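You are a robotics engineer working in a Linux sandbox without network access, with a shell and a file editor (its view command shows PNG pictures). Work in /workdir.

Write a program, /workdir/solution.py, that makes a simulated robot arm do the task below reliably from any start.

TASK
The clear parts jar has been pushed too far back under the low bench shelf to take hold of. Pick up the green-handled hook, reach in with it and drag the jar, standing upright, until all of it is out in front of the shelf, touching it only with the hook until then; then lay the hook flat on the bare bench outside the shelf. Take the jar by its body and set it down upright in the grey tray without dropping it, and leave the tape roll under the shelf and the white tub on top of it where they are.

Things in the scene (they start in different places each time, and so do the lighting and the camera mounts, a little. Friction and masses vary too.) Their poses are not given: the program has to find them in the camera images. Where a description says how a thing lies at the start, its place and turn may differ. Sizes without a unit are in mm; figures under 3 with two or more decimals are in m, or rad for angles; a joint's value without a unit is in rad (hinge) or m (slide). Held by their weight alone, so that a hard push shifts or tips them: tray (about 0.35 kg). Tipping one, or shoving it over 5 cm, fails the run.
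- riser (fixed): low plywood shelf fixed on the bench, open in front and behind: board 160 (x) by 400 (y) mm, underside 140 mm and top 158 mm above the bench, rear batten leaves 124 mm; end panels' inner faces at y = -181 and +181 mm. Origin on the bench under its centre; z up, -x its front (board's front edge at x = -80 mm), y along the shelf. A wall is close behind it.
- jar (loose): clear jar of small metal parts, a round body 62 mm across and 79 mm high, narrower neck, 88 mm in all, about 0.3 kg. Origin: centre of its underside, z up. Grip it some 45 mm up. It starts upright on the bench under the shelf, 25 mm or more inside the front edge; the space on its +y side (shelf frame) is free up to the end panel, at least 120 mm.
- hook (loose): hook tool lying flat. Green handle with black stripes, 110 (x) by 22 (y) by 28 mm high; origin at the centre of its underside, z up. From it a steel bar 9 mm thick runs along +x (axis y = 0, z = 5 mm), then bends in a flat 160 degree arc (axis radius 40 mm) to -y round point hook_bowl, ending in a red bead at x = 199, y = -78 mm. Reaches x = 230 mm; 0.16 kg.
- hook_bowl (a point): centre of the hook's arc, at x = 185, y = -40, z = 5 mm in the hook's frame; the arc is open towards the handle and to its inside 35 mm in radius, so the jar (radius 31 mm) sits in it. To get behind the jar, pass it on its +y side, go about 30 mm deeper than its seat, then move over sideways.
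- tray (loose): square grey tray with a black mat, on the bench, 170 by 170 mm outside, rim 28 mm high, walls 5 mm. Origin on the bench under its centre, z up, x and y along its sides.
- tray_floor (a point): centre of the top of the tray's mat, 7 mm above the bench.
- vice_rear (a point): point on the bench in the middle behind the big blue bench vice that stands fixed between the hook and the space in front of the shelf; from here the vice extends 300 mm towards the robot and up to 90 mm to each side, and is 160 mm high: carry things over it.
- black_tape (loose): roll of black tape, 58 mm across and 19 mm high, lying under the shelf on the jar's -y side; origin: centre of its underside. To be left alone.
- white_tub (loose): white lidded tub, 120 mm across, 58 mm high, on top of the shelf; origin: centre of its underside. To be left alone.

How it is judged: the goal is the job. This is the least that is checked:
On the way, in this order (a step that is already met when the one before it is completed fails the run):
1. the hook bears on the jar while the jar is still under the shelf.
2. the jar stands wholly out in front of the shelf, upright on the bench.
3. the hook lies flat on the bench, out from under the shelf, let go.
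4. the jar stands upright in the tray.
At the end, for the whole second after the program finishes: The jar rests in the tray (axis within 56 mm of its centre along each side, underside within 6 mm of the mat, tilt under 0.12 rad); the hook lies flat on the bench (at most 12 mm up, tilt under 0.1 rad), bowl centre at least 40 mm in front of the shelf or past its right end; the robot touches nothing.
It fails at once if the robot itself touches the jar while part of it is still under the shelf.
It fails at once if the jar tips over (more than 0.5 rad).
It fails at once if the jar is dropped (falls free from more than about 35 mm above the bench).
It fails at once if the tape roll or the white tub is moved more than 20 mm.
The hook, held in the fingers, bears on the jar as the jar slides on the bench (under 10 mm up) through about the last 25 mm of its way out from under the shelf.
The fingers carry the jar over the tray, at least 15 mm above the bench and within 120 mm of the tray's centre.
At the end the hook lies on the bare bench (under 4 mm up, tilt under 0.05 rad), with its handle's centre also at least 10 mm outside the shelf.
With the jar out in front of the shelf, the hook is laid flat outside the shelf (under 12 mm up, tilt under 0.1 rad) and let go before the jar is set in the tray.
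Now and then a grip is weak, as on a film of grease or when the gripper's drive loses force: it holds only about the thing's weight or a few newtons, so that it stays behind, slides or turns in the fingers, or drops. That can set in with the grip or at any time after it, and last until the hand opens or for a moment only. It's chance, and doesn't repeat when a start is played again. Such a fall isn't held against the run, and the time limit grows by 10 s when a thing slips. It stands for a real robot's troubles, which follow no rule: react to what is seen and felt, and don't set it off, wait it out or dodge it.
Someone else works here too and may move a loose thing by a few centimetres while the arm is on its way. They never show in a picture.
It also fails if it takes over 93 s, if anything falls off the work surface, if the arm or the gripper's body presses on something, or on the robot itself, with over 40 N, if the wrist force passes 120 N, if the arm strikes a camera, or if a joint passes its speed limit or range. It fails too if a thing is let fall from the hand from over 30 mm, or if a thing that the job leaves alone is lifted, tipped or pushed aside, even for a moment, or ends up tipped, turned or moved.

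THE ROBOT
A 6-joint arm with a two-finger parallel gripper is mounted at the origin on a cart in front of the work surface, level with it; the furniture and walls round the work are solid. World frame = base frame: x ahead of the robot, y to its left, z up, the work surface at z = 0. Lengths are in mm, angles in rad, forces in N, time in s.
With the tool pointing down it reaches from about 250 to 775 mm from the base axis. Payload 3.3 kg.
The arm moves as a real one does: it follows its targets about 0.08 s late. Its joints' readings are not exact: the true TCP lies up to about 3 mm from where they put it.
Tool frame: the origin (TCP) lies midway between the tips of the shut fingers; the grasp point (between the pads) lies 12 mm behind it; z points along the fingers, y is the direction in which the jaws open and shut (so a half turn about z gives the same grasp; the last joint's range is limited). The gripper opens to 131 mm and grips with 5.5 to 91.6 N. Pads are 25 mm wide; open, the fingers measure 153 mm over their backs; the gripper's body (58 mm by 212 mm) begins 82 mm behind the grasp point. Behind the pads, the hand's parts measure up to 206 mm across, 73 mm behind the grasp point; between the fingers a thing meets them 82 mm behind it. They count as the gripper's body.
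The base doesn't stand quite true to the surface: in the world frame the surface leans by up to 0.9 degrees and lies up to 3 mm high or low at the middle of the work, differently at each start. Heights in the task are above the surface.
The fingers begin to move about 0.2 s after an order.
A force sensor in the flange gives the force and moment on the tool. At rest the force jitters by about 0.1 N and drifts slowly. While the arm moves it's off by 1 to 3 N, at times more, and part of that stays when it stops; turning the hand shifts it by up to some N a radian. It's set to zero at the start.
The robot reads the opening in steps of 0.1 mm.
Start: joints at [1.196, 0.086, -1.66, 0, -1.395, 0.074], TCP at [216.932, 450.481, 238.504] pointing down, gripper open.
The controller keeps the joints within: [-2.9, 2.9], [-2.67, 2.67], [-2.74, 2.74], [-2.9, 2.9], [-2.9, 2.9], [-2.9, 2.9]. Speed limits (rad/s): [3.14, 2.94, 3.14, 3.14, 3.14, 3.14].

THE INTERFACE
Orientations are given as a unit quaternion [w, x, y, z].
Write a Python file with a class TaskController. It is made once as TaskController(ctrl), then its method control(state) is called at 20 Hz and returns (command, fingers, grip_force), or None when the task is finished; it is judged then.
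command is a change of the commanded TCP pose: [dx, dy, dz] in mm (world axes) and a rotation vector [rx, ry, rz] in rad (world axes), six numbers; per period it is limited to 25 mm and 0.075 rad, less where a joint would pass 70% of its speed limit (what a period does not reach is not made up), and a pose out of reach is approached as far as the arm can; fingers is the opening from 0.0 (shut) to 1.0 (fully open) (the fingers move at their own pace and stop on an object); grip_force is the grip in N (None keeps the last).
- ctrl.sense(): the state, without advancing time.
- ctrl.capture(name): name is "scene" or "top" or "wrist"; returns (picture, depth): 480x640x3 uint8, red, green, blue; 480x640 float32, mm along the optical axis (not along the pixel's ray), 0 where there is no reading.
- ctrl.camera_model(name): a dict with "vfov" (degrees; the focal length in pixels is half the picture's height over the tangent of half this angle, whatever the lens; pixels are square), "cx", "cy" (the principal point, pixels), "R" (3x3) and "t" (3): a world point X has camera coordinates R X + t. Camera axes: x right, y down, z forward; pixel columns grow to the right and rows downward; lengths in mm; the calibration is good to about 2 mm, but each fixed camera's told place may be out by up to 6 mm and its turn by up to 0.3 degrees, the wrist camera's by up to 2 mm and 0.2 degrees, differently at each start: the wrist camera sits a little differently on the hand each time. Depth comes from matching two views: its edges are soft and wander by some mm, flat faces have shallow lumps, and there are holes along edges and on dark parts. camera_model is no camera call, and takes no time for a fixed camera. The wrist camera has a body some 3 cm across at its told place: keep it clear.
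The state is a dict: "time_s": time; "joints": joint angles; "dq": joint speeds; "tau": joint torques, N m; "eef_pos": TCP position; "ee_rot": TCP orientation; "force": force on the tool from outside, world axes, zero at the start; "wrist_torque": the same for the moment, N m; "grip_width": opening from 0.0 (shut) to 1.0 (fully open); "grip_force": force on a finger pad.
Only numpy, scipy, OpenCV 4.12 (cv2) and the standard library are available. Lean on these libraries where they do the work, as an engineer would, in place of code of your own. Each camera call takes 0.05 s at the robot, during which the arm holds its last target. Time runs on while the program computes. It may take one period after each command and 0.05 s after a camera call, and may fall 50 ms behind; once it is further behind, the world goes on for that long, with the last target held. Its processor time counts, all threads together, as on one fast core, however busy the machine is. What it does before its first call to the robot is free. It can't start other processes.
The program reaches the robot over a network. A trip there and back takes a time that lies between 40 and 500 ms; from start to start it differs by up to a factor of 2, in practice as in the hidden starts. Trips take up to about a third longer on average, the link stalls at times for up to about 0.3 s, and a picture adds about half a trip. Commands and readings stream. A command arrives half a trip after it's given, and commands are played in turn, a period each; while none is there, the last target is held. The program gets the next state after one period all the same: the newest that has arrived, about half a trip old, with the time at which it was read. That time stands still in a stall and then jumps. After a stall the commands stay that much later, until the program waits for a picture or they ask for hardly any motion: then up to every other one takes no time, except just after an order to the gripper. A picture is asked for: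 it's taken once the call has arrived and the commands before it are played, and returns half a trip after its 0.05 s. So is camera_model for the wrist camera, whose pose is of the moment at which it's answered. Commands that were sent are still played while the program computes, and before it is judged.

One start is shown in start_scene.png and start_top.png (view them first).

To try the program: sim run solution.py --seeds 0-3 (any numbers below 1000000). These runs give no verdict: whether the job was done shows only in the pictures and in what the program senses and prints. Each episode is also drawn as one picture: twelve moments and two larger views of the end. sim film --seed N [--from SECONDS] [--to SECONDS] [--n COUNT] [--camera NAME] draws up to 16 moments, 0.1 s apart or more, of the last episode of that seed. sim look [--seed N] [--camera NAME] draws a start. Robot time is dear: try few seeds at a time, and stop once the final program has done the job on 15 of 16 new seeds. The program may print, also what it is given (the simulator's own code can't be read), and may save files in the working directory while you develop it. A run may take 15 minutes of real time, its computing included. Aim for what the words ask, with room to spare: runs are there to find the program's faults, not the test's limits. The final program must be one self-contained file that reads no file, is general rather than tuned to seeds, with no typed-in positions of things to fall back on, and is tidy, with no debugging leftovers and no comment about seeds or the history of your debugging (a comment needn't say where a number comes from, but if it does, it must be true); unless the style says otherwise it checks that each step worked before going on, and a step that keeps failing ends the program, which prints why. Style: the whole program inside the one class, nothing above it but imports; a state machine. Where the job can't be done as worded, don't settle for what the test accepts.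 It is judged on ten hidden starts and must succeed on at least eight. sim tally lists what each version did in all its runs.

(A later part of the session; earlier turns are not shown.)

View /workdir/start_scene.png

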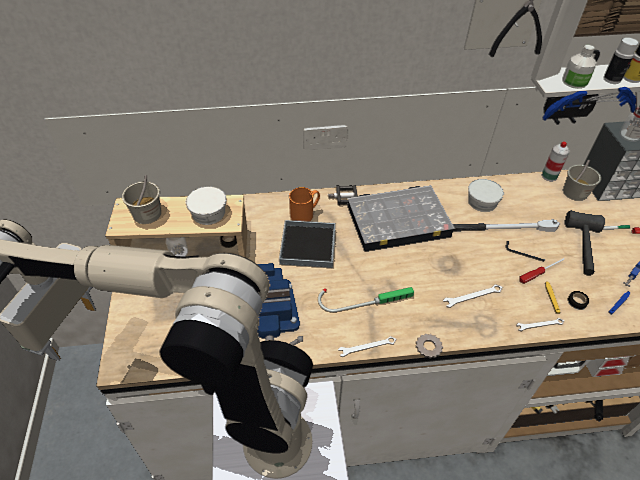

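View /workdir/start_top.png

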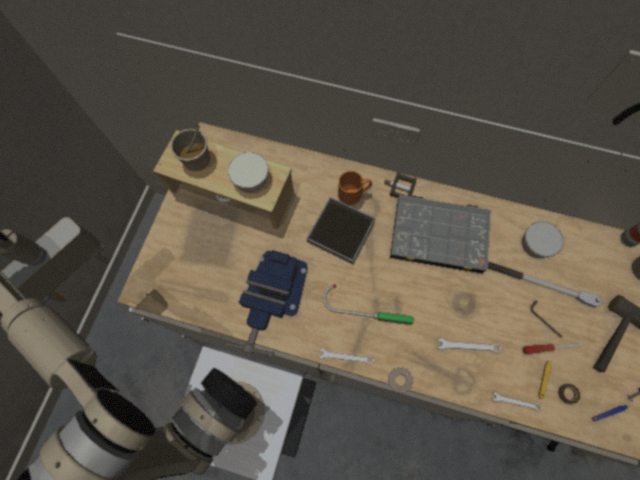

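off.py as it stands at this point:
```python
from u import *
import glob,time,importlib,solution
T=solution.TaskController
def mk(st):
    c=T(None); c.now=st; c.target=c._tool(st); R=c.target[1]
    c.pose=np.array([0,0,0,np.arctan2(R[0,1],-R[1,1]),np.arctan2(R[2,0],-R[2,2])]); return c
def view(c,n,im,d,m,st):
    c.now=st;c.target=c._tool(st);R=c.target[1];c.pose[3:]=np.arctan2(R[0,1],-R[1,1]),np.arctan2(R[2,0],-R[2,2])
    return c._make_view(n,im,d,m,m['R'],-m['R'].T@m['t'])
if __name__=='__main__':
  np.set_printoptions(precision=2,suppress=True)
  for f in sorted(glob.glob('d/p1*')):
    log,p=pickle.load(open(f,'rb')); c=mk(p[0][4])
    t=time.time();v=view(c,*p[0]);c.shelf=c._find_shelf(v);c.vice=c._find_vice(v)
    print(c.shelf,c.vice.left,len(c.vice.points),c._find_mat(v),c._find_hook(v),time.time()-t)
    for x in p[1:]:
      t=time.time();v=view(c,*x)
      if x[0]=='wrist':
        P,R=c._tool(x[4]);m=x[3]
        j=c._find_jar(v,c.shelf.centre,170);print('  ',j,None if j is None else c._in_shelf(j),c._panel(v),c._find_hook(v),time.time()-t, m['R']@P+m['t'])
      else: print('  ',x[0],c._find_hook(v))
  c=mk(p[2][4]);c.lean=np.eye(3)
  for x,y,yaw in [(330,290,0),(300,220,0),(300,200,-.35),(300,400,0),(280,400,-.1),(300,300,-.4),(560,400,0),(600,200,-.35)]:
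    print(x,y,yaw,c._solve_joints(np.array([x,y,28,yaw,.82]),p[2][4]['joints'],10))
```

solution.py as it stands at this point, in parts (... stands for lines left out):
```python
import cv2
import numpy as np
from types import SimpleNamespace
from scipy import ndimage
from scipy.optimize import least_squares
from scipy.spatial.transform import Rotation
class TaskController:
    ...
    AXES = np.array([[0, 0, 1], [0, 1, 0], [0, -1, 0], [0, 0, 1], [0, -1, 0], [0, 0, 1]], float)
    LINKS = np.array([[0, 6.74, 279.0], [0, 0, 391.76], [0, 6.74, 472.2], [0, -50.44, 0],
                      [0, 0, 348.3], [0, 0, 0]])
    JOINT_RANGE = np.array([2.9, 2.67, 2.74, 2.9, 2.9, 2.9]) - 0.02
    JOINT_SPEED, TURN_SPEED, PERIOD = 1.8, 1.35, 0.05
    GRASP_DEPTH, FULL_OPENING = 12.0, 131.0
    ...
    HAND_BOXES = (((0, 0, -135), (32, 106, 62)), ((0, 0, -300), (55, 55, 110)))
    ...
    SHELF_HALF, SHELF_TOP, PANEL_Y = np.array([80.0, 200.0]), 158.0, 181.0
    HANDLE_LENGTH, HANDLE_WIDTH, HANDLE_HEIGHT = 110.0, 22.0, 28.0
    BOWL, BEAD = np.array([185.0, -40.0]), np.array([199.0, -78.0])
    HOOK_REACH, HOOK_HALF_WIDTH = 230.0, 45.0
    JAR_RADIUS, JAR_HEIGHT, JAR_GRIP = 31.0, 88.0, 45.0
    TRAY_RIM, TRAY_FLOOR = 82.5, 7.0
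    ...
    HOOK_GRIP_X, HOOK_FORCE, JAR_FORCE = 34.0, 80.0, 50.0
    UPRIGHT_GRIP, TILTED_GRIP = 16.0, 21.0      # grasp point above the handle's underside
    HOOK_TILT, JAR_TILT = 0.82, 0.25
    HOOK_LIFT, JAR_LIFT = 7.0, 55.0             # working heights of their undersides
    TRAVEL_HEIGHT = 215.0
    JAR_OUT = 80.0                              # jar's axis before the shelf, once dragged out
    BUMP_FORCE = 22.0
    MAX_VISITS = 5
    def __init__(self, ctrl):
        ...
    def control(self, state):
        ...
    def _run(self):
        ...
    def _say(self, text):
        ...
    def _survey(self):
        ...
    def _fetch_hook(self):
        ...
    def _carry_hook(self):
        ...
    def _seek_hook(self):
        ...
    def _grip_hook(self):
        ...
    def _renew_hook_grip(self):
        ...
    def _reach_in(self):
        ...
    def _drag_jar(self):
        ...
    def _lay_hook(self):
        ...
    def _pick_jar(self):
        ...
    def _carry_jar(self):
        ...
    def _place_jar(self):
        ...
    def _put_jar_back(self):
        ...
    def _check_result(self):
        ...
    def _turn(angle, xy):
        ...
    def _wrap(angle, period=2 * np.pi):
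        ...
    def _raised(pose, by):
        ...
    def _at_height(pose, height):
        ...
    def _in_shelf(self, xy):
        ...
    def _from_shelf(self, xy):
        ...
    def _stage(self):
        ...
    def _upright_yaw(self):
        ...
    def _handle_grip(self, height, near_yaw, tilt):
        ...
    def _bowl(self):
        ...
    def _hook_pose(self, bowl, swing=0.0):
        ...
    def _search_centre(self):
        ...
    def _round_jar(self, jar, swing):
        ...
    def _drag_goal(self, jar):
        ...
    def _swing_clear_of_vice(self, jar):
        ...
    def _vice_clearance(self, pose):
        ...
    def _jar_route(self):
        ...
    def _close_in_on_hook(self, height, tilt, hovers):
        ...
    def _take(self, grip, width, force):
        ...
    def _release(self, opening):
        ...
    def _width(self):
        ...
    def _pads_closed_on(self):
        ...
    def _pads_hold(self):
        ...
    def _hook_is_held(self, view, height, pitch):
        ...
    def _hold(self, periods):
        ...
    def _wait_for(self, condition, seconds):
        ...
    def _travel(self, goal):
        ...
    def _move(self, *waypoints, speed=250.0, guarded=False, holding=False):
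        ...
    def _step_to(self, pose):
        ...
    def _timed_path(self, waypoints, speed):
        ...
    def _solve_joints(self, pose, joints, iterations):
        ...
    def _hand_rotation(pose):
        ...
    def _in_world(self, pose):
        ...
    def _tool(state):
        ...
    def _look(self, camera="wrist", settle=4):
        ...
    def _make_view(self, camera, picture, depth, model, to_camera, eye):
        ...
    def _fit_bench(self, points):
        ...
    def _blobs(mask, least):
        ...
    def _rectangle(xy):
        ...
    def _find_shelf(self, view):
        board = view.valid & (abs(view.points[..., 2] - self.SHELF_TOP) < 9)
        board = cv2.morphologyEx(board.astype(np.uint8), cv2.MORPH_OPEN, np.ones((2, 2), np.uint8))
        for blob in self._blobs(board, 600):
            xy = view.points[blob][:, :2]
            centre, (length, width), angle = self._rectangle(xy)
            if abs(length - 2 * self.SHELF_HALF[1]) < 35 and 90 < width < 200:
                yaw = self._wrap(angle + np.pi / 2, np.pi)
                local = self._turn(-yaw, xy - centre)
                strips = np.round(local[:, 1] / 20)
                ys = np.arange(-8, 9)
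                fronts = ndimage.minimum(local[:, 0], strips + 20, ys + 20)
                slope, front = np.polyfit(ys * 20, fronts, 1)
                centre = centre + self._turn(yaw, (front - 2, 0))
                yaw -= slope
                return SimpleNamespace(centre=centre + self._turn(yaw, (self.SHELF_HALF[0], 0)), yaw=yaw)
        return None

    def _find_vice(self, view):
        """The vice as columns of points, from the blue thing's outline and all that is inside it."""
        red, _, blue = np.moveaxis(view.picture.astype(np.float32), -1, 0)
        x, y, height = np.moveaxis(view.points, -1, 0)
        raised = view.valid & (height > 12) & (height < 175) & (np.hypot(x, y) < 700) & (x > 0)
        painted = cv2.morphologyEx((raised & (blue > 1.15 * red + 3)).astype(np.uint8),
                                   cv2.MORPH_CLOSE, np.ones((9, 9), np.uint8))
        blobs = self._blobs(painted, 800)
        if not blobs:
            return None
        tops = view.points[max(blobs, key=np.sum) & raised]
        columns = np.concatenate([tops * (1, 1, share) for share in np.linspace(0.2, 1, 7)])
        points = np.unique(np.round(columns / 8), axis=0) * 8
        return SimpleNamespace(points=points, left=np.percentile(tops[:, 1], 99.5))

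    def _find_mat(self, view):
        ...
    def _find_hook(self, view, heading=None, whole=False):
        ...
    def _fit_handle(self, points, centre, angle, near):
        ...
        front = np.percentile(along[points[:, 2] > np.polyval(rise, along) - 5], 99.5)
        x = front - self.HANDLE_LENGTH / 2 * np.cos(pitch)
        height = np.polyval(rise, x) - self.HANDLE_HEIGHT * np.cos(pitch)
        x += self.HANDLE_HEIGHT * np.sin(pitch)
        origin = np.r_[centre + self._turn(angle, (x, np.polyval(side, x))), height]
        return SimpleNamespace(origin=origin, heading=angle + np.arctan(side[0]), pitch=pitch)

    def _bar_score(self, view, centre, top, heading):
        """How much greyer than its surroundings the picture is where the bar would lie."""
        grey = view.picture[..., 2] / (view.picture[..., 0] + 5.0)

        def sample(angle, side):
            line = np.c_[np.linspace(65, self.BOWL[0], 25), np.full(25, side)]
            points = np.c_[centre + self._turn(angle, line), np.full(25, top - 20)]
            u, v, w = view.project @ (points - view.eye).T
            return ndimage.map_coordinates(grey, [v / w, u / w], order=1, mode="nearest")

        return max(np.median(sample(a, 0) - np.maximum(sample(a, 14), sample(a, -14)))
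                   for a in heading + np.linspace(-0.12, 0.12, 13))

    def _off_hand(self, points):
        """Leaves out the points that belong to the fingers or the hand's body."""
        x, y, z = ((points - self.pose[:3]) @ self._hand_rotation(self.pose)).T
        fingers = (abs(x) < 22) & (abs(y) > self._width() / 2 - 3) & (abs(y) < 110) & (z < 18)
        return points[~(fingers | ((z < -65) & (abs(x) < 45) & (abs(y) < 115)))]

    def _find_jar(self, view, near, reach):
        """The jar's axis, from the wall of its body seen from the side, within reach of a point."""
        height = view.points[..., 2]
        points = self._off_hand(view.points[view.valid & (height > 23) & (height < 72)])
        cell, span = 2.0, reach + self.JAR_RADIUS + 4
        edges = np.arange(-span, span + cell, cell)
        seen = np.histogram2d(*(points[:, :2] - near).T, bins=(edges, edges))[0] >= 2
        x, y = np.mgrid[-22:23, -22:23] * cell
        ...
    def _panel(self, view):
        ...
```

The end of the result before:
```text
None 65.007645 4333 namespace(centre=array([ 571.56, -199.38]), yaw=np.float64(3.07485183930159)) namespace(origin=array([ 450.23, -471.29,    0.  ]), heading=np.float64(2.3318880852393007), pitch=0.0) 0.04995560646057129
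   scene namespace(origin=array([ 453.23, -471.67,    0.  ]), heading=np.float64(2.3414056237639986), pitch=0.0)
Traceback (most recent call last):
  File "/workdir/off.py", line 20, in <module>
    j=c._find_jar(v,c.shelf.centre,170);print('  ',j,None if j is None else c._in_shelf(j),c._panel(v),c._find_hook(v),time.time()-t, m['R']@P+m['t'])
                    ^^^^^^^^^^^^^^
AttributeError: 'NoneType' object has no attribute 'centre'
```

```bash
cd /workdir; cat > b.py <<'E'
from off import *
ims=[]
for f in sorted(glob.glob('d/p1*')):
    log,p=pickle.load(open(f,'rb')); c=mk(p[0][4]); v=view(c,*p[0])
    board = v.valid & (abs(v.points[..., 2] - 158) < 9)
    for b in c._blobs(board,300): print(b.sum(),c._rectangle(v.points[b][:,:2]),np.median(v.points[b][:,2]))
    I=v.picture[...,::-1].copy();I[board]=(0,0,255);I[~v.valid]=(255,0,0);ims.append(I[80:380,100:400])
cv2.imwrite('m.png',cv2.resize(np.hstack(ims),None,fx=2,fy=2))
E
python3 b.py
```

View /workdir/m.png

```text
2012 (array([888.72515869,  10.8081665 ]), (2029.73974609375, 59.50348663330078), np.float64(1.5898203725317146)) 158.13312
3283 (array([726.65454102, 124.07244873]), (401.5448303222656, 164.18389892578125), np.float64(1.6080238192740843)) 157.89207
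508 (array([359.94952393,  -5.0474968 ]), (122.2453384399414, 39.262691497802734), np.float64(1.5481661154319484)) 154.04613
501 (array([295.21258545,  -7.10654068]), (119.94052124023438, 35.424827575683594), np.float64(1.5533950990742644)) 155.04675
2178 (array([894.6229248,  24.3145752]), (2028.61962890625, 225.3661651611328), np.float64(1.6749166209979363)) 157.7935
3190 (array([667.55596924, 244.40362549]), (397.2416687011719, 156.9544219970703), np.float64(1.5963093164110986)) 158.31013
464 (array([361.66714478,  -4.01712799]), (117.75780487060547, 37.825252532958984), np.float64(1.5445002741914542)) 154.3908
477 (array([294.8409729 ,  -3.62205505]), (121.31106567382812, 36.96162033081055), np.float64(1.5450539453820817)) 154.8425
2154 (array([896.41436768,  27.58892822]), (2022.683837890625, 166.0603485107422), np.float64(1.6473361008336136)) 157.99545
3347 (array([670.91650391, 151.27954102]), (397.1558532714844, 158.539306640625), np.float64(1.5031485729974667)) 156.88695
425 (array([365.3840332 ,   5.67128372]), (118.88066864013672, 38.366966247558594), np.float64(1.593331144975955)) 152.97223
508 (array([300.86624146,   2.70124435]), (123.51708984375, 38.154258728027344), np.float64(1.5465865945894222)) 154.46979
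```

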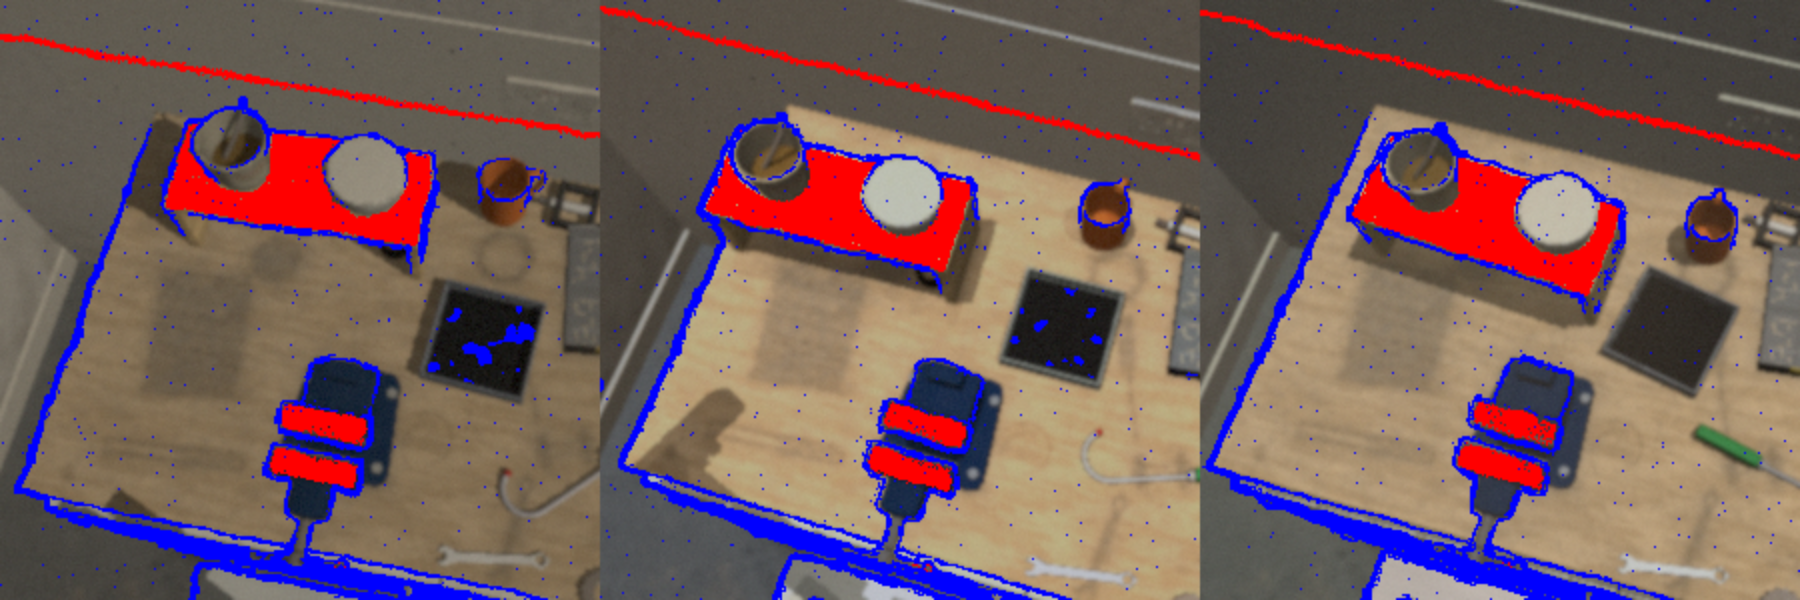

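```bash
cd /workdir; cat > ed.py <<'E'
def rep(a,b,f='solution.py'):
    s=open(f).read(); assert s.count(a)==1,(s.count(a),a); open(f,'w').write(s.replace(a,b))
def between(a,z,b,f='solution.py'):
    s=open(f).read(); i=s.index(a); j=s.index(z,i+1); open(f,'w').write(s[:i]+b+s[j:])
E
python3 - <<'E'
from ed import *
rep("        board = cv2.morphologyEx(board.astype(np.uint8), cv2.MORPH_OPEN, np.ones((2, 2), np.uint8))\n","")
rep("(front - 2, 0)","(front, 0)")
between("    def _find_vice","        columns = np.concatenate",'''    def _find_vice(self, view):
        """The vice above its foot, as columns of points: the tall thing with the most blue on it."""
        x, y, height = np.moveaxis(view.points, -1, 0)
        tall = view.valid & (height > 35) & (height < 175) & (np.hypot(x, y) < 700) & (x > 0)
        blue = view.picture[..., 2] > view.picture[..., 0]
        blobs = self._blobs(cv2.dilate(tall.astype(np.uint8), np.ones((7, 7), np.uint8)), 1500)
        if not blobs:
            return None
        tops = view.points[max(blobs, key=lambda blob: (blob & tall & blue).sum()) & tall]
''')
E
python3 off.py
```

```text
namespace(centre=array([727.14, 123.64]), yaw=np.float64(0.03161818967241445)) 65.0431 4525 namespace(centre=array([ 571.56, -199.38]), yaw=np.float64(3.07485183930159)) namespace(origin=array([ 450.23, -471.29,    0.  ]), heading=np.float64(2.3318880852393007), pitch=0.0) 0.0476377010345459
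   scene namespace(origin=array([ 453.23, -471.67,    0.  ]), heading=np.float64(2.3414056237639986), pitch=0.0)
  2.4 s  jarfit votes 72 sectors 24 rms 1.01
   [726.66 132.05] [-0.22  8.42] 182.27851991052563 None 0.010889530181884766 [  1.99  29.82 200.58]
   top namespace(origin=array([ 451.09, -472.06,    0.  ]), heading=np.float64(2.3312832813557436), pitch=0.0)
  3.5 s  jarfit votes 40 sectors 20 rms 0.87
   [727.58 133.57] [0.75 9.91] 182.578527192069 None 0.011169910430908203 [  2.75  29.96 201.07]
   scene namespace(origin=array([ 454.72, -472.59,    0.  ]), heading=np.float64(2.3328644000949237), pitch=0.0)
  5.1 s  jarfit votes 37 sectors 17 rms 0.67
   [725.49 137.61] [-1.21 14.02] 184.44509382981585 None 0.009144067764282227 [  2.23  29.94 201.1 ]
  7.4 s  jarfit votes 0 sectors 11 rms 2.80
   None None 181.0 None 0.011924028396606445 [  2.35  29.92 200.9 ]
  9.1 s  jarfit votes 0 sectors 14 rms 2.50
   None None 181.0 namespace(origin=array([ 422.74, -441.92,    0.09]), heading=np.float64(5.4711239400317595), pitch=np.float64(0.0015244225109052783)) 0.017629384994506836 [  2.29  29.99 200.91]
   scene namespace(origin=array([ 434.61, -458.63,    0.  ]), heading=np.float64(2.360230044771169), pitch=0.0)
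namespace(centre=array([671.54, 243.79]), yaw=np.float64(0.01655276256615109)) 64.6243 4726 namespace(centre=array([ 609.88, -138.74]), yaw=np.float64(1.5702363971757074)) namespace(origin=array([ 444.53, -455.69,    0.  ]), heading=np.float64(1.9096511182316944), pitch=0.0) 0.04480242729187012
   scene namespace(origin=array([ 446.97, -456.92,    0.  ]), heading=np.float64(1.8653878828864643), pitch=0.0)
  2.2 s  jarfit votes 78 sectors 25 rms 1.38
   [663.71 268.84] [-7.42 25.18] 177.7349767607997 None 0.010614871978759766 [  2.08  30.05 200.86]
   top namespace(origin=array([ 445.7 , -457.14,    0.  ]), heading=np.float64(1.8970935480331572), pitch=0.0)
  3.3 s  jarfit votes 73 sectors 24 rms 0.87
   [663.84 270.56] [-7.26 26.9 ] 177.772558303812 None 0.011585474014282227 [  2.6   29.93 200.99]
   scene namespace(origin=array([ 446.27, -459.63,    0.  ]), heading=np.float64(1.8417782440983688), pitch=0.0)
  5.1 s  jarfit votes 20 sectors 10 rms 1.35
   None None 181.6296234645478 None 0.009641885757446289 [  2.21  30.05 200.97]
  7.2 s  jarfit votes 18 sectors 11 rms 1.78
   None None 181.0 None 0.01290130615234375 [  2.29  30.25 201.33]
   None None 181.0 namespace(origin=array([ 443.44, -452.69,    0.36]), heading=np.float64(1.8838444561658243), pitch=np.float64(-0.0023401140524537067)) 0.01561880111694336 [  2.3   30.   200.95]
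   scene namespace(origin=array([ 447.4 , -457.32,    0.  ]), heading=np.float64(1.9461463454408405), pitch=0.0)
namespace(centre=array([674.57, 150.87]), yaw=np.float64(-0.0696823419136104)) 73.97376 4566 namespace(centre=array([ 613.31, -165.11]), yaw=np.float64(2.9452194106067293)) namespace(origin=array([ 447.03, -299.43,    0.  ]), heading=np.float64(4.488305013627134), pitch=0.0) 0.04226088523864746
   scene None
  2.3 s  jarfit votes 79 sectors 26 rms 1.33
   [670.17 166.64] [-5.49 15.43] 172.97372434528063 None 0.010326385498046875 [  1.97  29.98 200.85]
   top namespace(origin=array([ 445.4 , -299.37,    0.  ]), heading=np.float64(4.461094165189249), pitch=0.0)
  3.3 s  jarfit votes 68 sectors 24 rms 0.82
   [671.09 168.62] [-4.71 17.47] 170.86117201623665 None 0.010376930236816406 [  2.6   29.9  200.98]
   scene None
  4.9 s  jarfit votes 25 sectors 12 rms 1.69
   None None 174.5453357577727 None 0.010059356689453125 [  2.26  29.91 201.06]
   None None 181.0 None 0.011198043823242188 [  2.3   30.16 200.97]
  8.7 s  jarfit votes 23 sectors 15 rms 2.37
   None None 181.0 namespace(origin=array([ 440.47, -303.41,    0.36]), heading=np.float64(4.467768259698929), pitch=np.float64(-0.0003246916272016779)) 0.01851511001586914 [  2.24  30.04 200.98]
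   scene None
330 290 0 [ 1.26  0.15 -2.56 -1.45 -0.78  2.54]
300 220 0 [ 1.3  -0.02 -2.75 -1.44 -0.79  2.57]
300 200 -0.35 [ 1.37  0.14 -2.57 -1.08 -0.96  2.61]
300 400 0 [ 1.44  0.35 -2.29 -1.24 -0.87  2.46]
280 400 -0.1 [ 1.51  0.39 -2.22 -1.1  -0.96  2.48]
300 300 -0.4 [ 1.43  0.35 -2.28 -0.96 -1.04  2.56]
560 400 0 [ 0.88  0.53 -2.01 -1.56 -0.6   2.25]
600 200 -0.35 [ 0.63  0.46 -2.13 -1.54 -0.65  2.33]
```

```bash
cd /workdir; python3 - <<'E'
from ed import *
between("    def _bar_score","    def _off_hand",'''    def _bar_score(self, view, centre, top, heading):
        """The evidence for a hook pointing this way: a grey bar and a red bead where they belong."""
        red, green, blue = cv2.split(view.picture.astype(np.float32) + 8)

        def sample(layer, angle, spots):
            points = np.c_[centre + self._turn(angle, spots), np.full(len(spots), top - 20)]
            u, v, w = view.project @ (points - view.eye).T
            return ndimage.map_coordinates(layer, [v / w, u / w], order=1, cval=np.median(layer[::16, ::16]))

        grey, redness = blue / red, red / green
        bar = np.c_[np.linspace(65, self.BOWL[0], 25), np.zeros(25)]
        patch = self.BEAD + np.mgrid[-12:13:2, -12:13:2].reshape(2, -1).T
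        scores = []
        for angle in heading + np.linspace(-0.1, 0.1, 9):
            left, middle, right = (sample(grey, angle, bar + (0, side)) for side in (14, 0, -14))
            bead = sample(redness, angle, patch)
            scores.append((max(np.median(middle - np.maximum(left, right)), 0)
                          , 0.3 * min(bead.max() - np.median(bead), 0.6)))
        self.dbg=max(scores,key=sum)
        return sum(self.dbg)

''')
E
for s in $(seq 25 60); do sim look --seed $s --camera top; done >>l.txt
cat > b.py <<'E'
from off import *
np.set_printoptions(precision=2,suppress=True)
fs=sorted(glob.glob('d/p1*'))
def sc(c,v):
    h=c._find_hook(v)
    if h is None: return None
    o=[]
    for a in (0,np.pi): c._bar_score(v,h.origin[:2],28,h.heading+a); o.append(c.dbg)
    return h.origin,round(np.degrees(c._wrap(h.heading))),np.ravel(o)
for f in fs:
    log,p=pickle.load(open(f,'rb')); c=mk(p[0][4])
    for i in (0,1,8): print(p[i][0],sc(c,view(c,*p[i])))
n,im,d,m,st=p[0]
f=240/np.tan(np.radians(m['vfov'])/2);vv,uu=np.mgrid[:480,:640]
ray=np.stack([(uu-m['cx'])/f,(vv-m['cy'])/f,np.ones_like(uu)],-1)@m['R'];eye=-m['R'].T@m['t']
for l in open('l.txt'):
    im=cv2.imread(l.split()[1])[...,::-1]; g=im.astype(float)
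    z=np.where(cv2.dilate((g[...,1]>1.2*g[...,0]).astype(np.uint8),np.ones((5,5)))>0,25,0)
    d=((z-eye[2])/ray[...,2]).astype(np.float32); c=mk(st); v=view(c,'top',im,d,m,st)
    t=c._find_mat(v)
    print(sc(c,v),None if t is None else t.centre)
E
python3 b.py
```

```text
top (array([ 450.23, -471.29,    0.  ]), 134, array([0.22, 0.18, 0.  , 0.01]))
scene (array([ 453.23, -471.67,    0.  ]), 134, array([0.29, 0.18, 0.  , 0.01]))
wrist (array([ 428.03, -447.54,    0.12]), 133, array([0.3 , 0.18, 0.  , 0.  ]))
top (array([ 444.53, -455.69,    0.  ]), 109, array([0.24, 0.18, 0.  , 0.02]))
scene (array([ 446.97, -456.92,    0.  ]), 107, array([0.26, 0.18, 0.  , 0.02]))
wrist (array([ 443.44, -452.69,    0.36]), 108, array([0.31, 0.18, 0.  , 0.  ]))
top (array([ 447.03, -299.43,    0.  ]), -103, array([0.22, 0.18, 0.  , 0.03]))
scene None
wrist (array([ 440.47, -303.41,    0.36]), -104, array([0.3 , 0.18, 0.  , 0.07]))
(array([ 519.5 , -504.37,    0.  ]), 126, array([0.22, 0.18, 0.  , 0.02])) [ 609.74 -189.17]
(array([ 505.8 , -382.36,    0.  ]), 145, array([0.22, 0.18, 0.  , 0.04])) None
(array([ 586.7 , -463.13,    0.  ]), 114, array([0.22, 0.18, 0.  , 0.01])) [643.14 -79.01]
(array([ 469.21, -249.7 ,    0.  ]), -78, array([0.24, 0.18, 0.  , 0.15])) [626.6  -66.23]
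(array([ 464.75, -505.76,    0.  ]), 133, array([0.25, 0.18, 0.  , 0.01])) [ 660.48 -181.63]
(array([ 530.58, -409.57,    0.  ]), 119, array([0.23, 0.18, 0.  , 0.01])) [ 646.34 -120.47]
(array([ 467.05, -560.87,    0.  ]), 110, array([0.24, 0.18, 0.  , 0.  ])) [ 612.77 -159.6 ]
(array([ 465.55, -494.05,    0.  ]), 137, array([0.24, 0.18, 0.01, 0.  ])) [ 635.29 -170.28]
(array([ 577.44, -238.96,    0.  ]), -93, array([0.22, 0.18, 0.  , 0.01])) [ 728.87 -159.48]
(array([ 551.35, -236.84,    0.  ]), -145, array([0.22, 0.18, 0.  , 0.01])) [625.42 -81.35]
(array([ 413.99, -266.84,    0.  ]), -75, array([0.23, 0.18, 0.  , 0.03])) None
(array([ 478.72, -330.36,    0.  ]), -89, array([0.22, 0.18, 0.  , 0.04])) [ 647.65 -195.79]
(array([ 430.95, -328.68,    0.  ]), -63, array([0.19, 0.18, 0.  , 0.01])) None
(array([ 375.69, -385.54,    0.  ]), -16, array([0.23, 0.18, 0.  , 0.04])) [ 687.66 -192.88]
(array([ 554.17, -426.08,    0.  ]), 110, array([0.23, 0.18, 0.  , 0.01])) [660.04 -91.19]
(array([ 499.26, -472.54,    0.  ]), 138, array([0.23, 0.18, 0.  , 0.01])) [ 602.78 -188.69]
(array([ 447.94, -299.39,    0.  ]), -102, array([0.23, 0.18, 0.  , 0.03])) None
(array([ 448.21, -463.63,    0.  ]), 108, array([0.25, 0.18, 0.  , 0.02])) [ 615.61 -147.36]
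(array([ 454.62, -204.77,    0.  ]), -52, array([0.22, 0.18, 0.  , 0.13])) [ 631.86 -161.91]
(array([ 472.16, -208.94,    0.  ]), -64, array([0.19, 0.18, 0.  , 0.03])) None
(array([ 385.68, -320.99,    0.  ]), 46, array([0.21, 0.18, 0.  , 0.01])) [674.21 -65.04]
(array([ 558.94, -295.84,    0.  ]), -132, array([0.24, 0.18, 0.  , 0.01])) [665.7  -91.42]
(array([ 513.17, -381.21,    0.  ]), 105, array([0.25, 0.18, 0.  , 0.01])) [ 667.48 -107.18]
(array([ 449.22, -297.55,    0.  ]), -61, array([0.26, 0.18, 0.  , 0.01])) [ 601.64 -174.52]
(array([ 481.33, -488.65,    0.  ]), 102, array([0.26, 0.18, 0.01, 0.  ])) [ 674.09 -203.97]
(array([ 520.2, -403.5,    0. ]), 158, array([0.24, 0.18, 0.  , 0.04])) [ 574.49 -215.52]
(array([ 477.24, -249.08,    0.  ]), -95, array([0.22, 0.18, 0.  , 0.01])) [ 660.49 -153.47]
(array([ 478.29, -312.5 ,    0.  ]), -103, array([0.2 , 0.18, 0.  , 0.06])) [634.11 -80.68]
(array([ 370.9 , -355.91,    0.  ]), -59, array([0.23, 0.18, 0.  , 0.01])) [ 608.53 -198.97]
(array([ 535.48, -435.64,    0.  ]), 159, array([0.2 , 0.18, 0.  , 0.05])) None
(array([ 488.79, -461.33,    0.  ]), 117, array([0.19, 0.18, 0.  , 0.01])) None
(array([ 456.79, -375.28,    0.  ]), 78, array([0.22, 0.18, 0.  , 0.03])) None
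(array([ 525.7, -411.2,    0. ]), 119, array([0.22, 0.18, 0.  , 0.01])) [ 681.48 -194.12]
(array([ 513.61, -186.16,    0.  ]), -93, array([0.21, 0.18, 0.  , 0.01])) None
(array([ 457.13, -420.15,    0.  ]), 102, array([0.26, 0.18, 0.  , 0.01])) [ 677.55 -126.24]
(array([ 380.45, -474.58,    0.  ]), 114, array([0.23, 0.18, 0.  , 0.01])) None
(array([ 477.49, -327.39,    0.  ]), -108, array([0.21, 0.18, 0.11, 0.03])) None
(array([ 461.64, -313.64,    0.  ]), -95, array([0.22, 0.18, 0.  , 0.03])) None
(array([ 534.14, -495.13,    0.  ]), 118, array([0.21, 0.18, 0.  , 0.01])) [ 647.6  -141.83]
(array([ 366.14, -304.97,    0.  ]), -42, array([0.19, 0.18, 0.  , 0.01])) [ 631.14 -215.21]
(array([ 466.39, -418.31,    0.  ]), 141, array([0.23, 0.18, 0.  , 0.01])) [ 617.36 -176.11]
(array([ 510.06, -243.95,    0.  ]), -121, array([0.24, 0.18, 0.  , 0.05])) [ 678.97 -141.25]
(array([ 432.91, -434.54,    0.  ]), 75, array([0.24, 0.18, 0.01, 0.01])) [ 651.58 -107.28]
(array([ 535.58, -474.55,    0.  ]), 117, array([0.21, 0.18, 0.  , 0.01])) [ 656.95 -107.6 ]
(array([ 418.02, -215.51,    0.  ]), -90, array([0.2 , 0.18, 0.  , 0.07])) [ 637.1  -155.21]
(array([ 492.57, -435.82,    0.  ]), 118, array([0.19, 0.18, 0.  , 0.01])) [ 633.9  -151.28]
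(array([ 466.76, -379.62,    0.  ]), 109, array([0.21, 0.18, 0.  , 0.02])) [ 634.4 -100.1]
(array([ 532.72, -201.2 ,    0.  ]), -101, array([0.26, 0.18, 0.  , 0.01])) [ 684.2  -121.54]
(array([ 518.3, -257. ,    0. ]), -84, array([0.22, 0.18, 0.  , 0.01])) [ 661.99 -221.81]
(array([ 428.84, -327.31,    0.  ]), 40, array([0.22, 0.18, 0.  , 0.03])) None
(array([ 503.73, -286.81,    0.  ]), -84, array([0.22, 0.18, 0.  , 0.01])) [700.   -49.04]
(array([ 476.62, -311.34,    0.  ]), -86, array([0.23, 0.18, 0.  , 0.05])) [ 640.47 -160.11]
(array([ 431.75, -321.51,    0.  ]), -95, array([0.26, 0.18, 0.01, 0.  ])) [ 655.5  -144.64]
(array([ 506.93, -150.28,    0.  ]), -107, array([0.21, 0.18, 0.  , 0.03])) [654.01 -85.21]
(array([ 498.18, -559.  ,    0.  ]), 132, array([0.25, 0.18, 0.  , 0.01])) [ 620.21 -122.7 ]
(array([ 380.56, -379.19,    0.  ]), 76, array([0.23, 0.18, 0.  , 0.01])) None
```

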